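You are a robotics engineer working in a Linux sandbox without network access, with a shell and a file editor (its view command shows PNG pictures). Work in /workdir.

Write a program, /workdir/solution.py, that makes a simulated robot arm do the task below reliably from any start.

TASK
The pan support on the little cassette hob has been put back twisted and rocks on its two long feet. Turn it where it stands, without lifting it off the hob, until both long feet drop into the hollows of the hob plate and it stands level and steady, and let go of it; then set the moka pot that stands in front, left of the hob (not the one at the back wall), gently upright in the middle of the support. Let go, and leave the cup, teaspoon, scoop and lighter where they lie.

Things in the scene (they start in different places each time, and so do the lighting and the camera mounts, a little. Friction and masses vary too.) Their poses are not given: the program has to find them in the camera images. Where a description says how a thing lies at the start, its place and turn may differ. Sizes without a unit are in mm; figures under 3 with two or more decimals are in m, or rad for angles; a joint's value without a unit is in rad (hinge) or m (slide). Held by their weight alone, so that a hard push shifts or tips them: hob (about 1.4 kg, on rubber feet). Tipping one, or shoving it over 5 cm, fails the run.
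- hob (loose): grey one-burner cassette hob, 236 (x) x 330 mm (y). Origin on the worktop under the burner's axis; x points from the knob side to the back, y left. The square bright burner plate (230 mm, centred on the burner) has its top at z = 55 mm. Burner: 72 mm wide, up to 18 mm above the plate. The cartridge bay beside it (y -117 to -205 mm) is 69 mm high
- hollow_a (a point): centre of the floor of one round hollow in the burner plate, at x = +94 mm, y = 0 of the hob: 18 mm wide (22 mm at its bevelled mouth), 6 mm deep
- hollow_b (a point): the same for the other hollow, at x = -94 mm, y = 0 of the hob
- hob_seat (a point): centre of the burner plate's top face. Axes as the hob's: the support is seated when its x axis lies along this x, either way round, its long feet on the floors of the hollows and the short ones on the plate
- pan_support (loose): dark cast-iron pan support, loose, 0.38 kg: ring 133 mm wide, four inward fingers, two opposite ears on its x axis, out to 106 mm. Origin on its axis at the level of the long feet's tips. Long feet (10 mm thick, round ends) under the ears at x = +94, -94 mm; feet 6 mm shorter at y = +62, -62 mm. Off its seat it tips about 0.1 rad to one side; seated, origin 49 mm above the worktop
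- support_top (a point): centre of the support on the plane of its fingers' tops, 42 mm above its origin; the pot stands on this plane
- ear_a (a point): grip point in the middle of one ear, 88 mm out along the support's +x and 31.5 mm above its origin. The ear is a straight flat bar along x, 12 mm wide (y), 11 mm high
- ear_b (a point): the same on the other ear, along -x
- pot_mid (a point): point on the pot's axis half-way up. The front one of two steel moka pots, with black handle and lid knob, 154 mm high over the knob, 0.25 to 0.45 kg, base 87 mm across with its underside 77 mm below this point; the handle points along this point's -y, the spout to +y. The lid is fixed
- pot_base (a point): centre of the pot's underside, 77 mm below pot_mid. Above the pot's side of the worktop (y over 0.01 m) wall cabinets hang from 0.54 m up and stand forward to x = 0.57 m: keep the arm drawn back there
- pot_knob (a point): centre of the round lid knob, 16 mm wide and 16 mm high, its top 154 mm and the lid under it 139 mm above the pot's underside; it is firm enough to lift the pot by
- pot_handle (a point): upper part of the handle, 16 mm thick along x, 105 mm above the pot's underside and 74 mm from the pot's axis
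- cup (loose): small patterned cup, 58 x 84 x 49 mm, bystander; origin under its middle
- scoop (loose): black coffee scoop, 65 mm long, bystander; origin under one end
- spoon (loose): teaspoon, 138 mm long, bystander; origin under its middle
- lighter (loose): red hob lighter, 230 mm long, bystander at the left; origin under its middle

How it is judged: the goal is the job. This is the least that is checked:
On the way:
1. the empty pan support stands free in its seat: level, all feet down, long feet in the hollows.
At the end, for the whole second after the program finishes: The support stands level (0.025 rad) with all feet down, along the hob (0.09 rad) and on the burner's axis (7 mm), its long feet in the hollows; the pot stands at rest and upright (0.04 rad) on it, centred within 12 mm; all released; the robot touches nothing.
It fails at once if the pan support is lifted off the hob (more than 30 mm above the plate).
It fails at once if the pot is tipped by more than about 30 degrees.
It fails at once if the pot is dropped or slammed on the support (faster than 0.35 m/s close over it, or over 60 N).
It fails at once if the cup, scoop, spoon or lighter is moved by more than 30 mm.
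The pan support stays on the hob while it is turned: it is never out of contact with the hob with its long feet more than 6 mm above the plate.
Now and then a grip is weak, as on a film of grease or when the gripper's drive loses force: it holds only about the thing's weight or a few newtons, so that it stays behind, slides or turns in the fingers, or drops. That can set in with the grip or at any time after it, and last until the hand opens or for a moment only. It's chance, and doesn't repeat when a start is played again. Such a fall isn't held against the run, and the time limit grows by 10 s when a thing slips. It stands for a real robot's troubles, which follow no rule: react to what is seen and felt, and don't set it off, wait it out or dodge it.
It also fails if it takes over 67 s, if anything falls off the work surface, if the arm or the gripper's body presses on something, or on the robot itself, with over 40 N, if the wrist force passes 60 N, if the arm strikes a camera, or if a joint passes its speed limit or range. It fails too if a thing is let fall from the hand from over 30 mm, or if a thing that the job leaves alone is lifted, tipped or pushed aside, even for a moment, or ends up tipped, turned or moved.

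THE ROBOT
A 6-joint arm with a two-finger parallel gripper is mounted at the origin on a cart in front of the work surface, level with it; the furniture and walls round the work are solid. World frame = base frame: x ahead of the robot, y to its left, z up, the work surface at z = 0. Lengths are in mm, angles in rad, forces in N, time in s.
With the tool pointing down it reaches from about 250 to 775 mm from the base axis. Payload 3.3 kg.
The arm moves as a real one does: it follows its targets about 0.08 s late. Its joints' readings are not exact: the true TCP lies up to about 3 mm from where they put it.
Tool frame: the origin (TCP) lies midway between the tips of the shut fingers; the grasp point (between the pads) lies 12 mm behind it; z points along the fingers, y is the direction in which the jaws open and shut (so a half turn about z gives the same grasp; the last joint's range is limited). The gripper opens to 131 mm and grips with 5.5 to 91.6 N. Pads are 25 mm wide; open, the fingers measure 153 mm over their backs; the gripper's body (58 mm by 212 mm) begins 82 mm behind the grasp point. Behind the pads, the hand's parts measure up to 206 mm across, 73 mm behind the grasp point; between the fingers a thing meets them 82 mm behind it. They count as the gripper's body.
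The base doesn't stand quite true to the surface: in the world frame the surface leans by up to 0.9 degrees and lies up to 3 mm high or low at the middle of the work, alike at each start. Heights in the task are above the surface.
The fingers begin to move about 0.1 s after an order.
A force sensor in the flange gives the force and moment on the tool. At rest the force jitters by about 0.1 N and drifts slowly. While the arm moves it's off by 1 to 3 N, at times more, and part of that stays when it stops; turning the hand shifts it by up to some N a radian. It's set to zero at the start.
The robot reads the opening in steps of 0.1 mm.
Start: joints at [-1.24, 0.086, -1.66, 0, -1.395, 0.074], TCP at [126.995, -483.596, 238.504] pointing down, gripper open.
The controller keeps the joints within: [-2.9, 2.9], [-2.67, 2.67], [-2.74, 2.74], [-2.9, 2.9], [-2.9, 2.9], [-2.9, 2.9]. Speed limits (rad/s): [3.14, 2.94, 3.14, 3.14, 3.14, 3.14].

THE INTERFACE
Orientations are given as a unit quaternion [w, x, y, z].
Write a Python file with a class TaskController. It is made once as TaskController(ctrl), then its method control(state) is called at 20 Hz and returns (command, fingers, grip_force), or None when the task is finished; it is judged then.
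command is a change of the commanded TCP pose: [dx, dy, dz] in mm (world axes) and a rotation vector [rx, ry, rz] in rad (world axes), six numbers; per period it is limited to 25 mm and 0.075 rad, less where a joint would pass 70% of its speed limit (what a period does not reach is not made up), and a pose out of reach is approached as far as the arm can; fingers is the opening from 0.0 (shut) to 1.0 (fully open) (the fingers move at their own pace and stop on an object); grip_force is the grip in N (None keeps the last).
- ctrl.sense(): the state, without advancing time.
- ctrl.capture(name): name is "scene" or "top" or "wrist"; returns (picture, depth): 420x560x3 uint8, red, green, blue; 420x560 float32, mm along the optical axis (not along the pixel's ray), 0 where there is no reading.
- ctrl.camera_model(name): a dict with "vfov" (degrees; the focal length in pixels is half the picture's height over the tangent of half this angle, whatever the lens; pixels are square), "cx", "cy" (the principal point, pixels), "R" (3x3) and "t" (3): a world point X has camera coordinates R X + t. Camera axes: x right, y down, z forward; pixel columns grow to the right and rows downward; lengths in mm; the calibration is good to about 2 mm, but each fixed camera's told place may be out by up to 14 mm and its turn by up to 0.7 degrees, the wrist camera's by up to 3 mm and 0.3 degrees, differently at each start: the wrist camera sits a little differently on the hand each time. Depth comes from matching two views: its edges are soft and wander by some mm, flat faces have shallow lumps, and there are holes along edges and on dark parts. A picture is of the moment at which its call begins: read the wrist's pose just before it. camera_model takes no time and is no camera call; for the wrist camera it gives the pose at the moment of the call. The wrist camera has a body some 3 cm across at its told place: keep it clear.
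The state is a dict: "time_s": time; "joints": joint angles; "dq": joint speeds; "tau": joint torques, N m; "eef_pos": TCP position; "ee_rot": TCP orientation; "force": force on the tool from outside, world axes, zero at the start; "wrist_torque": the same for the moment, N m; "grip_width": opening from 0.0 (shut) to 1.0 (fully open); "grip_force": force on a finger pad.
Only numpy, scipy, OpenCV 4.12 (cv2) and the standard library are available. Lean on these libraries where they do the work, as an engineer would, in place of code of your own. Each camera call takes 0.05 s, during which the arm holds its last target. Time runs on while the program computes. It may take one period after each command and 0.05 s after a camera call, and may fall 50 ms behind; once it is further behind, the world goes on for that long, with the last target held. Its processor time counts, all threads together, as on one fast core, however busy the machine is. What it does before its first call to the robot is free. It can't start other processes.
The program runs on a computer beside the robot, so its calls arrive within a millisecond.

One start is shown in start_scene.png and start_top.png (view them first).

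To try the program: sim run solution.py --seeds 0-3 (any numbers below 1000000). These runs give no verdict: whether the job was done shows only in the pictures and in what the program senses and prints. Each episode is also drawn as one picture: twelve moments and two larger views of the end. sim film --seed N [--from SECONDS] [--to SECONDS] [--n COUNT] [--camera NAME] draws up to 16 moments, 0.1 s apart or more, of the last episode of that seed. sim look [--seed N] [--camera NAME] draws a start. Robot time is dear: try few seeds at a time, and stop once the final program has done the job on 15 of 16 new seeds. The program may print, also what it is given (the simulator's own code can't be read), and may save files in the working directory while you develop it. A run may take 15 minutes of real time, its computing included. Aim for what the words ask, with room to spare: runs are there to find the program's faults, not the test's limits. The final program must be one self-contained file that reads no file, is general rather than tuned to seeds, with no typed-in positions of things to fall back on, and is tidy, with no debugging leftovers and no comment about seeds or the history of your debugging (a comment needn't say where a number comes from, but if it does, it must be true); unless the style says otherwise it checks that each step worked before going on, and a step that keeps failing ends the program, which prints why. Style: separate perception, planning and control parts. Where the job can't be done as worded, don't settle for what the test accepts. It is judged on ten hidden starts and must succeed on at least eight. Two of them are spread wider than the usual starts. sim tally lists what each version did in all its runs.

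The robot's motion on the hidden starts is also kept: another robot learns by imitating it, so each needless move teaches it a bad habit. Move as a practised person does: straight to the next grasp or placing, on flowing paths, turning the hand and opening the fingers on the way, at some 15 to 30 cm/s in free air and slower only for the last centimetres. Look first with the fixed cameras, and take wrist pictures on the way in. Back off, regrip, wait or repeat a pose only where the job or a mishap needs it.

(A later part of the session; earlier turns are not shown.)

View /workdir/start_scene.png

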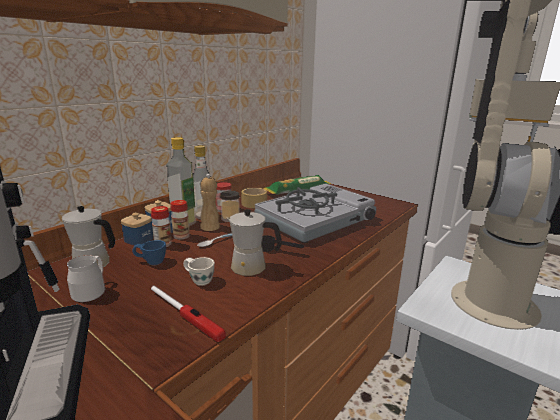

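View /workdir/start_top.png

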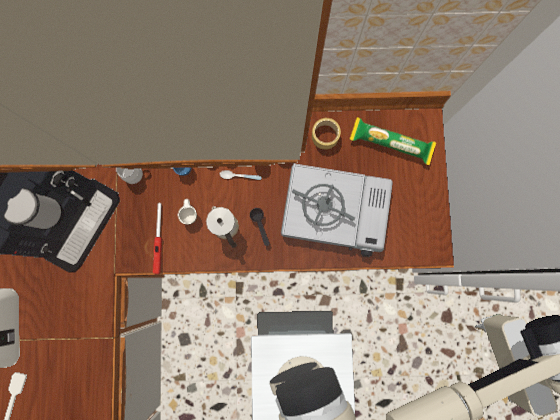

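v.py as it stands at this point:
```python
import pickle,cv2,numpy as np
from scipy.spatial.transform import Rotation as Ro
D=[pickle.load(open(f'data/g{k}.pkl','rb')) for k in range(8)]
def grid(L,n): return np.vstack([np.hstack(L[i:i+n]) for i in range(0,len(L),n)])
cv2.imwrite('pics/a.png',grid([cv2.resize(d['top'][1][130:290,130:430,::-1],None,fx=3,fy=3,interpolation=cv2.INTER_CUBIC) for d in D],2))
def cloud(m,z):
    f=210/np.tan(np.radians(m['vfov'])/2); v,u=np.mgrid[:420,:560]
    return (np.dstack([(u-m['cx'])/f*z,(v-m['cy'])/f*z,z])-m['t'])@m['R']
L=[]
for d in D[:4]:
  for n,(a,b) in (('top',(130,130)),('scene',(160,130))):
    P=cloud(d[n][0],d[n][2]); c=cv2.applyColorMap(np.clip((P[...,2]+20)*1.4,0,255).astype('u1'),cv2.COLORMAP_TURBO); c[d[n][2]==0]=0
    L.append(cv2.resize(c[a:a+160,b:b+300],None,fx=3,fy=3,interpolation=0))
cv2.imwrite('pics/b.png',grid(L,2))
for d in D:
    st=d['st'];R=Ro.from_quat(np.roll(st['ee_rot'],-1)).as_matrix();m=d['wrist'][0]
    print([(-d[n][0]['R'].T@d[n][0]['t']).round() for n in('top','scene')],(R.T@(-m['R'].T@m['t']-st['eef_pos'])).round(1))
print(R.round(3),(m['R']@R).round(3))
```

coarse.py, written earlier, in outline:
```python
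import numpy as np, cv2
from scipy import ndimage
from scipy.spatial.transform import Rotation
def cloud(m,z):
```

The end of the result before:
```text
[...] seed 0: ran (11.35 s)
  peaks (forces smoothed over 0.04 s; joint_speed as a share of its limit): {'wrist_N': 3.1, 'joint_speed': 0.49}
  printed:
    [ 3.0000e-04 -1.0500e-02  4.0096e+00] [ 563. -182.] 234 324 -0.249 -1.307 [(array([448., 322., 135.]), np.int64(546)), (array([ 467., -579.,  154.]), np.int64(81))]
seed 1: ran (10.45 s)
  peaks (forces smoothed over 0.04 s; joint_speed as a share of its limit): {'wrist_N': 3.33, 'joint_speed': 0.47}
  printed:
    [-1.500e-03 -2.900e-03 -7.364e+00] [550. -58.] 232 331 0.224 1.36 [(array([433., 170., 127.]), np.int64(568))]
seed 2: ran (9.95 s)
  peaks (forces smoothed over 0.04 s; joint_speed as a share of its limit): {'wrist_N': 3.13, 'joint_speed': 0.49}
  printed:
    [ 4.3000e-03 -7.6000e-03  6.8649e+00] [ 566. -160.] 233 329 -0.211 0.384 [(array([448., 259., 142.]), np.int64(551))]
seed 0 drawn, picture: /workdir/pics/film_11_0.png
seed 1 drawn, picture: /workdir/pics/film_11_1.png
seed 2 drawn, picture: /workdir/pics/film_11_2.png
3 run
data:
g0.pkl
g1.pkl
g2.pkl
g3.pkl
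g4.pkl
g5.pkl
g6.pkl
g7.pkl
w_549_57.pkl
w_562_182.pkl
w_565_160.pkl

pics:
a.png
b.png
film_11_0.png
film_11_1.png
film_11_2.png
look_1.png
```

```bash
cd /workdir; cat > v.py <<'E'
import pickle,cv2,numpy as np,glob
def grid(L,n): return np.vstack([np.hstack(L[i:i+n]) for i in range(0,len(L),n)])
D=[pickle.load(open(f,'rb')) for f in sorted(glob.glob('data/w_*'))]
cv2.imwrite('pics/a.png',grid([d[i][3][:300,:,::-1] for i in (1,2,4,6,7,8,10) for d in D],3))
cv2.imwrite('pics/b.png',grid([cv2.resize(d[i][3][0:320,130:430,::-1],None,fx=2,fy=2,interpolation=cv2.INTER_CUBIC) for i in (5,9,11) for d in D],3))
E
python3 v.py
```

View /workdir/pics/a.png

View /workdir/pics/b.png

View /workdir/pics/film_11_1.png

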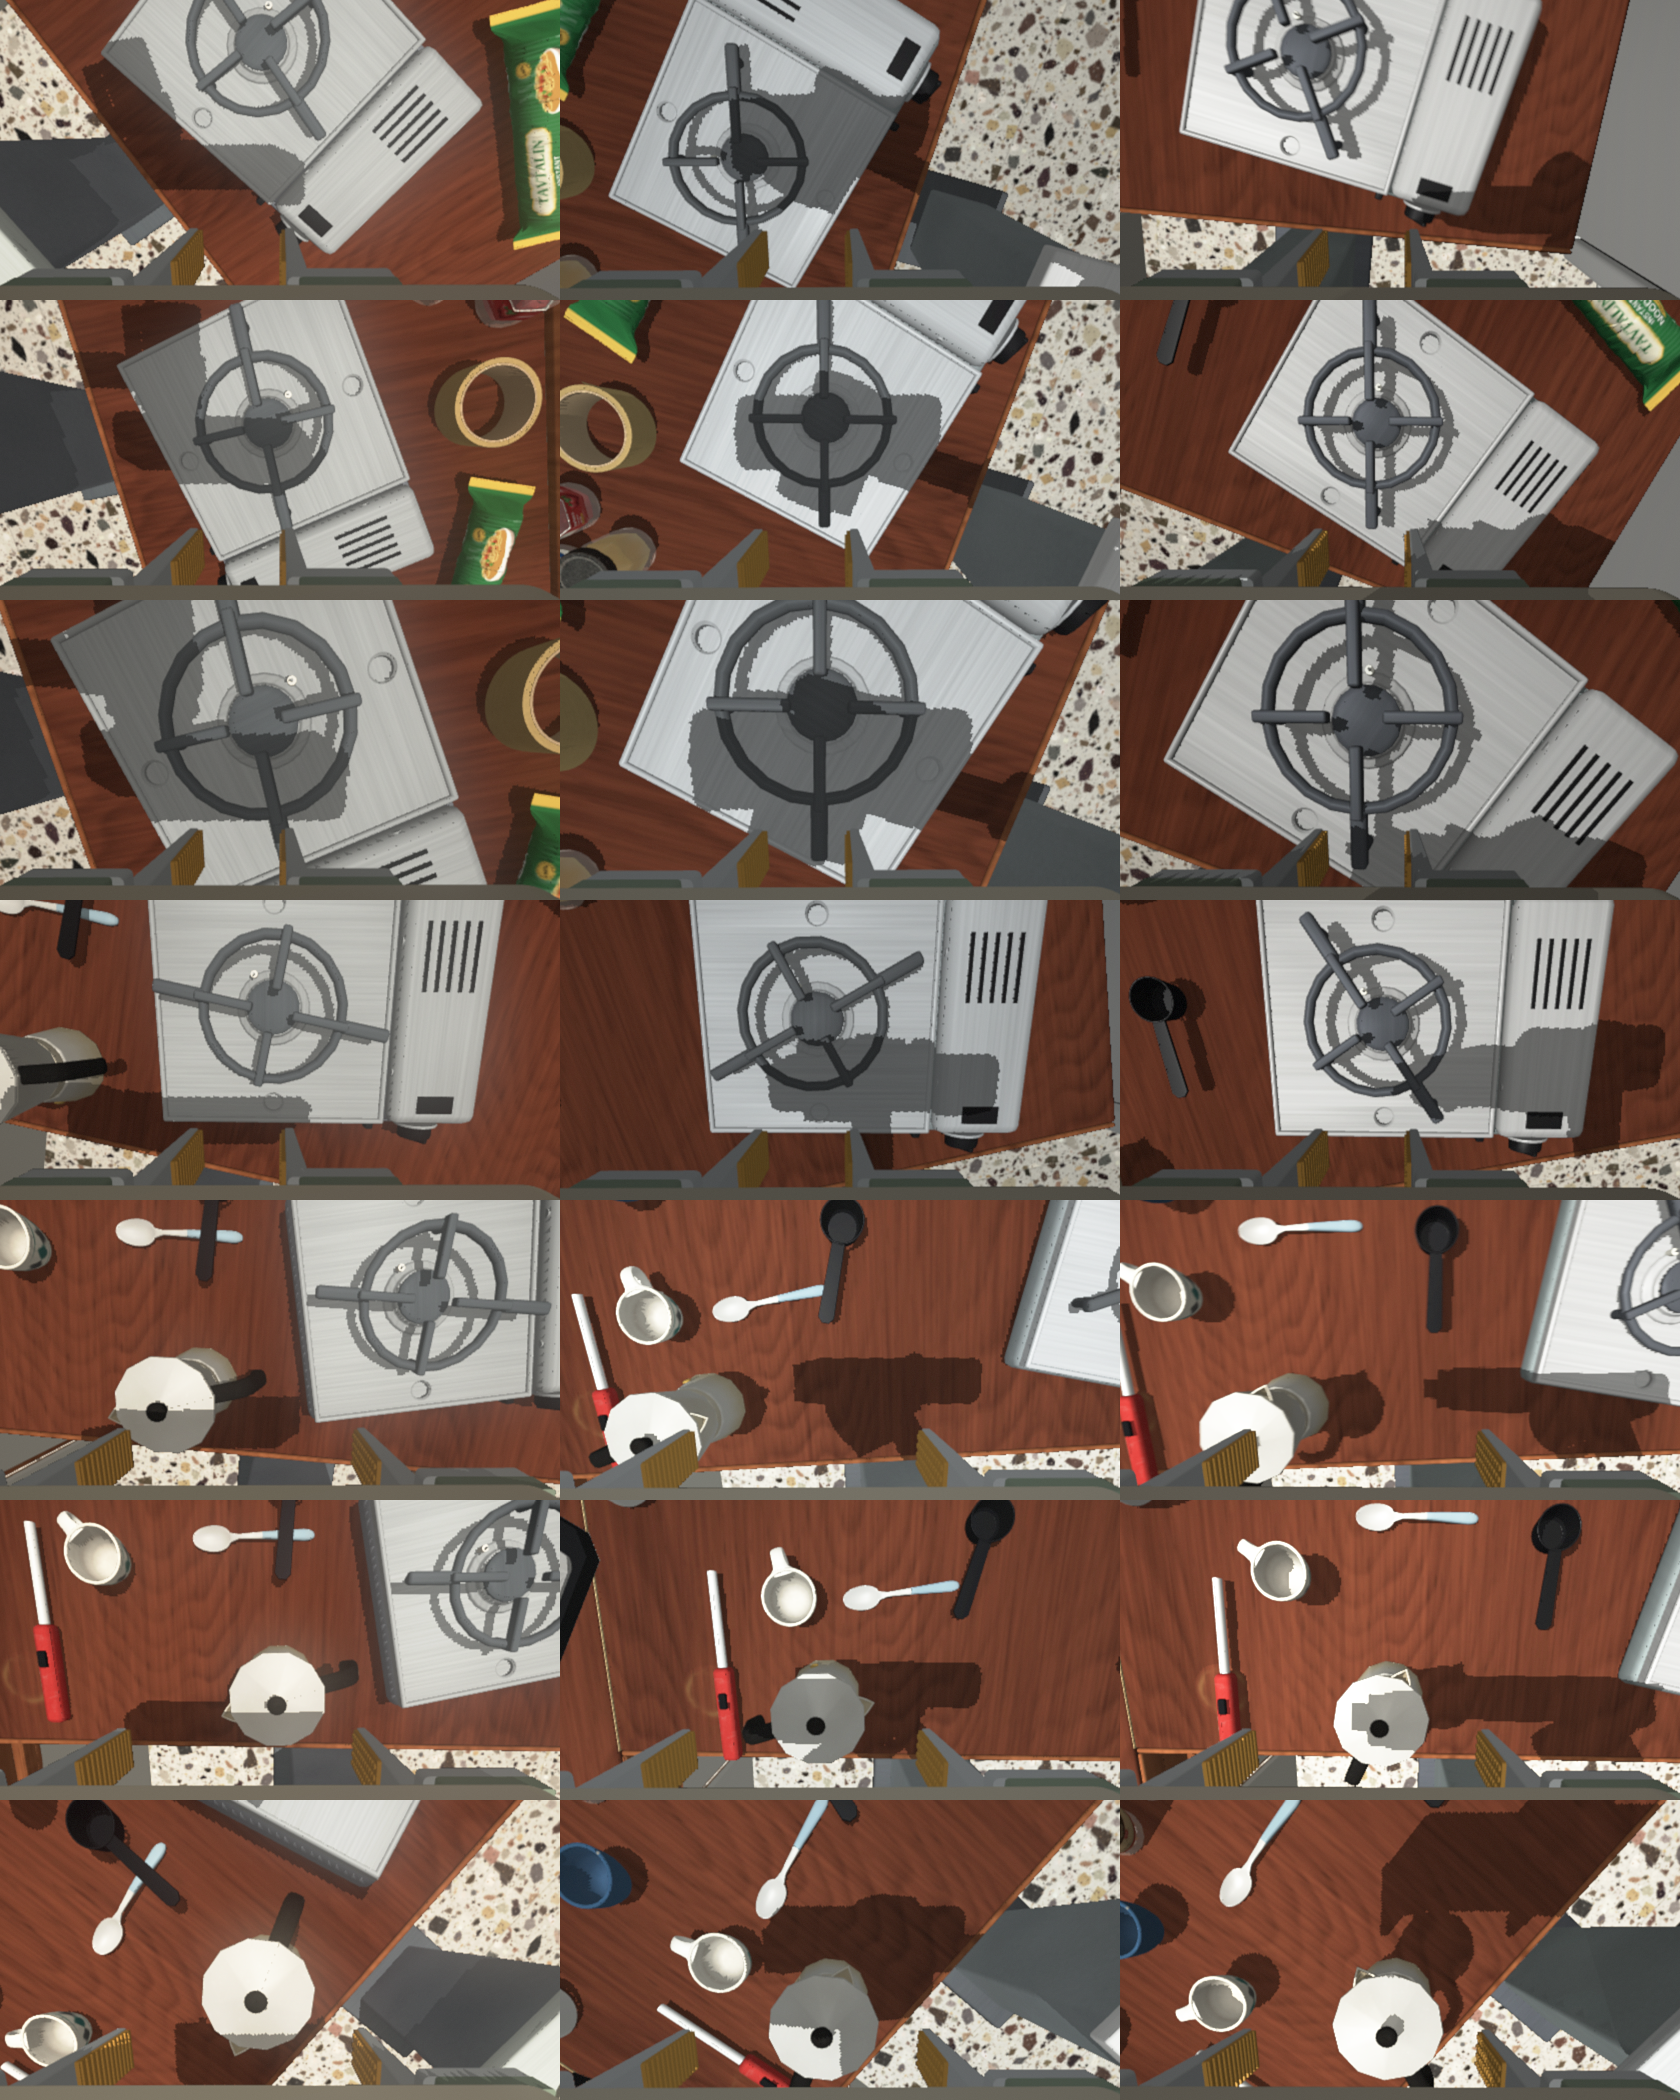

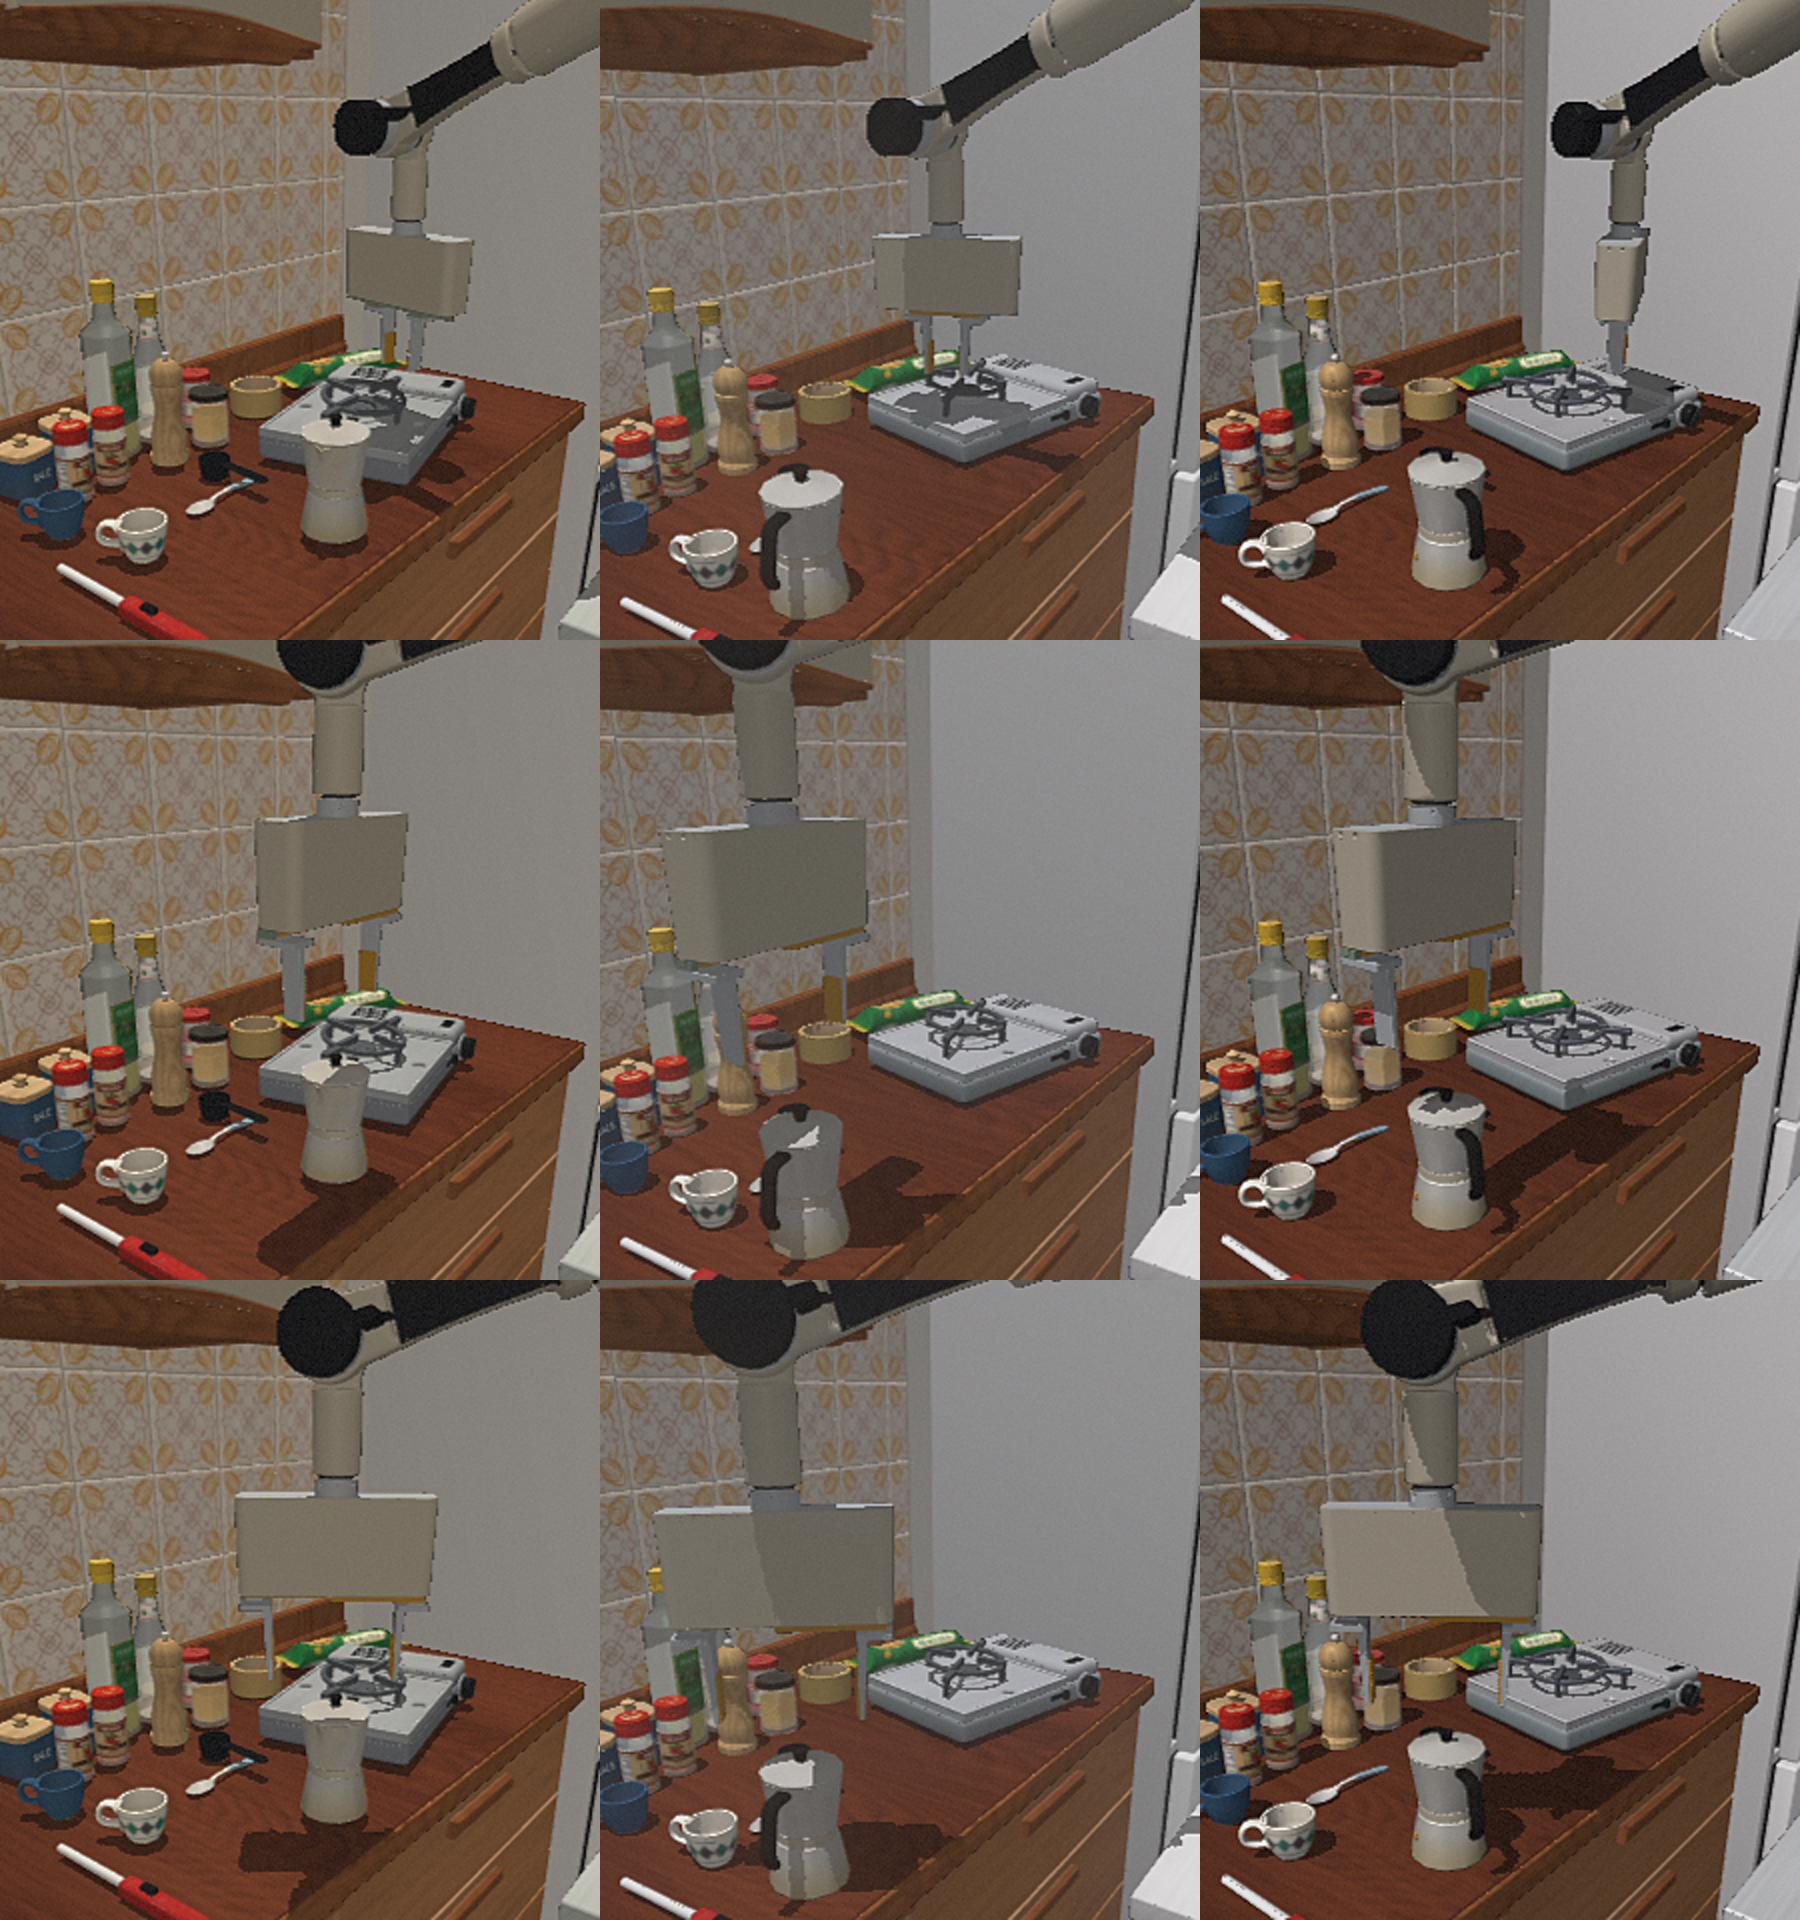

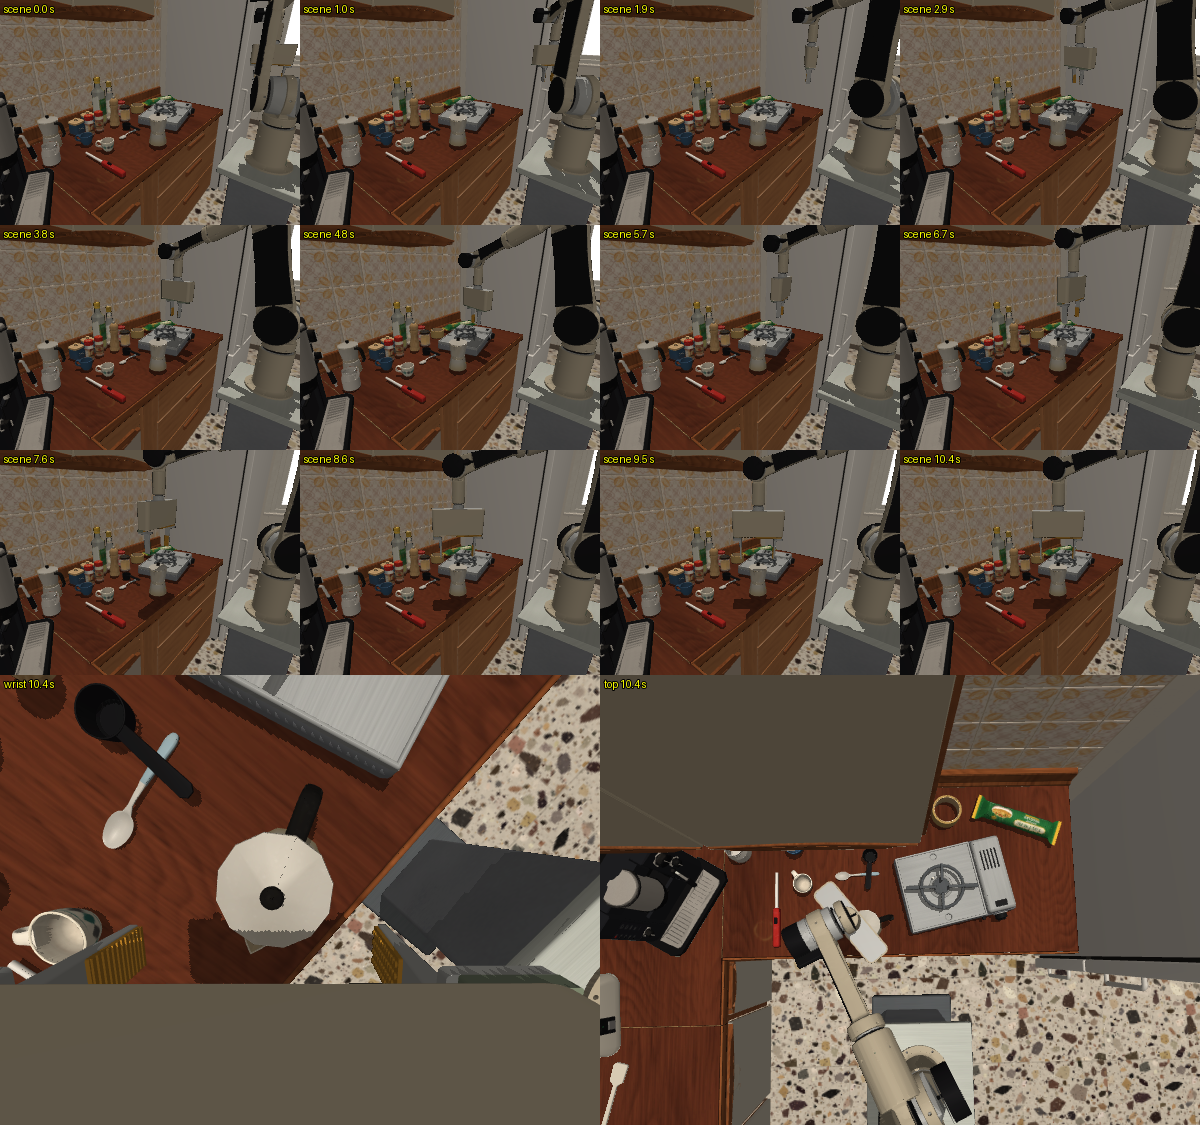

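```bash
cd /workdir; cat > v.py <<'E'
import pickle,cv2,numpy as np,glob
from coarse import *
np.set_printoptions(suppress=True,linewidth=160,precision=1)
def grid(L,n): return np.vstack([np.hstack(L[i:i+n]) for i in range(0,len(L),n)])
D=[pickle.load(open(f,'rb')) for f in sorted(glob.glob('data/w_*'))]
def col(e,lo,hi):
    P=cloud(e[2],e[4]); c=cv2.applyColorMap(np.clip((P[...,2]-lo)*255/(hi-lo),0,255).astype('u1'),cv2.COLORMAP_TURBO); c[e[4]==0]=0; return c[:300]
cv2.imwrite('pics/a.png',grid([col(d[i],*r) for i,r in ((2,(40,110)),(3,(40,110)),(4,(40,110)),(6,(45,70)),(8,(100,165)),(10,(100,165))) for d in D],3))
for d in D:
    P=cloud(d[0][2],d[0][4])[d[0][4]>0]; Q=P[(P[:,2]>450)&(P[:,0]>450)&(P[:,0]<800)&(P[:,1]>-200)]; print('cab',np.percentile(Q,[.5,3,50],axis=0).ravel())
    for i in (5,9,11):
        e=d[i]; P=cloud(e[2],e[4])[e[4]>0]-e[1]['eef_pos']; q=e[1]['joints'][0]
        P=P@Rotation.from_euler('z',q).as_matrix(); Q=P[(P[:,2]>330)&(P[:,2]<500)&(abs(P[:,0])<70)&(abs(P[:,1])<170)&(P[:,1]>50)]
        print(np.percentile(Q,[1,99],axis=0).T.ravel(),e[1]['joints'].round(3).tolist(),e[1]['eef_pos'],e[1]['force'])
    e=d[5]; P=cloud(e[2],e[4])[e[4]>0];Q=P[(P[:,2]>480)&(P[:,0]>520)&(P[:,0]<800)&(P[:,1]>-30)]; print('cab2',np.percentile(Q,[.5,3,50],axis=0).ravel())
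    e=d[10]; P=cloud(e[2],e[4])[:285][e[4][:285]>0]; Q=P[(P[:,2]>110)&(P[:,2]<165)&(np.linalg.norm(P[:,:2]-e[1]['eef_pos'][:2],axis=1)<60)]
    k=Q[(Q[:,2]>146)&(np.linalg.norm(Q[:,:2]-e[1]['eef_pos'][:2],axis=1)<40)].mean(0); r=np.linalg.norm(Q[:,:2]-k[:2],axis=1); print(k,np.array([np.median(Q[(r>=a)&(r<a+3),2]) for a in range(0,48,3)]))
    for i in (2,3,4,6,8):
      e=d[i]; P=cloud(e[2],e[4])[:285][e[4][:285]>0]
      for z in (0,55):
        Q=P[abs(P[:,2]-z)<12]; A=np.c_[Q[:,:2]-(540,-130),np.ones(len(Q))]; c=np.array([0,0,np.median(Q[:,2])])
        for tol in (6,3,2): k=abs(A@c-Q[:,2])<tol; c=np.linalg.lstsq(A[k],Q[k,2],rcond=None)[0]
        print('   ',i,c*(1000,1000,1),(A@c-Q[:,2])[k].std().round(2),end='')
      print()
E
python3 v.py
```

View /workdir/pics/a.png

```text
cab [560.2  26.3 548.  562.7  41.6 577.1 565.  214.5 962.1]
[-68.8  50.6  55.9 165.9 330.3 421.3] [-0.197, 0.295, -1.67, 0.0, -1.179, -1.558] [ 531.  -143.7  124.2] [-2.6  5.8  0.2]
[-69.5  33.4  54.1 119.9 330.2 343.2] [0.455, 0.006, -1.783, 0.0, -1.353, 0.453] [432.3 170.4 220.3] [1.1 3.5 0. ]
[-68.8  34.4  55.4 120.2 330.6 381. ] [0.454, 0.034, -1.84, 0.0, -1.267, 1.353] [433.1 170.2 181. ] [0.9 1.  0.1]
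cab2 [556.6 -22.5 485.6 570.3  45.6 527.9 574.  352.7 542.4]
[442.6 151.9 151.6] [153.  152.4 147.8 138.6 137.9 137.1 136.4 135.7 135.  134.4 133.6 132.9 132.2 131.3 123.6 123.5]
    2 [-2.2 -7.4  3.9] 0.8    2 [-4.2 -6.3 59.3] 0.82
    3 [-2.2 -7.2  3.9] 0.79    3 [-4.  -6.5 59.3] 0.81
    4 [-2.3 -7.8  4. ] 0.74    4 [-2.6 -8.  59.5] 0.75
    6 [-2.  -6.2  3.2] 0.77    6 [-2.5 -6.3 58.6] 0.79
    8 [-3.3 -7.4  1.7] 0.79    8 [-4.5 -6.8 57.1] 0.81
cab [577.9  15.9 554.6 580.   32.4 587.4 582.7 213.7 976.6]
[-68.2  44.5  52.9 167.9 331.  480.7] [-0.107, 0.29, -1.677, 0.0, -1.178, 1.196] [539.4 -95.  124. ] [0.  0.1 0.3]
[-69.   23.9  53.8  98.7 330.1 336.3] [0.69, 0.226, -1.542, 0.0, -1.375, 0.69] [448.  322.1 220.2] [-5.5 -2.9  0.3]
[-69.1  24.4  53.6 118.9 330.8 373.7] [0.69, 0.249, -1.598, 0.0, -1.294, 1.59] [448.3 322.3 181.3] [-2.  -0.2  0.2]
cab2 [529.2  -0.5 485.4 560.9  22.9 535.8 565.7 327.9 550.4]
[438.8 322.6 149.9] [151.1 150.3 143.6 136.7 136.  135.2 134.5 133.8 133.1 132.4 131.7 131.  130.2 129.2 122.  122.2]
    2 [ 3.4 -6.2  2.9] 0.8    2 [ 2.7 -6.2 58.6] 0.81
    3 [ 3.4 -6.1  3. ] 0.78    3 [ 2.8 -6.  58.6] 0.8
    4 [ 3.2 -6.5  3.3] 0.74    4 [ 2.7 -6.2 59. ] 0.76
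    6 [ 0.7 -3.   3.4] 0.77    6 [-0.1 -3.  59. ] 0.79
    8 [-3.9 -5.4 -0.3] 0.79    8 [-5.9 -6.8 48.1] 0.91
cab [577.1  18.  561.7 578.3  33.3 591.9 580.  213.8 980.9]
[-68.7  34.5  62.6 127.  330.8 377. ] [-0.309, 0.225, -1.755, 0.0, -1.163, -0.693] [ 484.1 -193.   124.5] [-0.7  1.3  0.7]
[-69.3  36.4  62.  105.8 330.3 336.7] [0.596, 0.138, -1.643, 0.0, -1.361, 0.596] [447.4 259.  220.3] [-0.3  0.8  0.1]
[-68.9  31.1  64.7 130.3 330.2 374.2] [0.596, 0.164, -1.699, 0.0, -1.279, 1.496] [447.8 259.2 181.2] [ 0.4  0.  -0. ]
cab2 [559.6  14.6 524.3 560.6  50.5 525.8 564.1 342.4 541.3]
[435.9 256.6 149.6] [150.7 149.9 144.8 136.3 135.5 134.8 134.1 133.3 132.7 131.9 131.2 130.5 129.7 128.6 121.3 122.5]
    2 [ 1.5 -8.6  2.3] 0.79    2 [-1.1 -6.4 58. ] 0.84
    3 [ 1.4 -8.6  2.4] 0.77    3 [-1.  -6.7 58. ] 0.83
    4 [ 1.2 -9.   2.6] 0.72    4 [ 0.8 -9.  58.2] 0.76
    6 [ 0.  -9.5  2.1] 0.77    6 [-0.6 -9.5 57.6] 0.79
    8 [ -2.4 -11.4   1.4] 0.8    8 [-9.4 -8.8 56.6] 0.93
```

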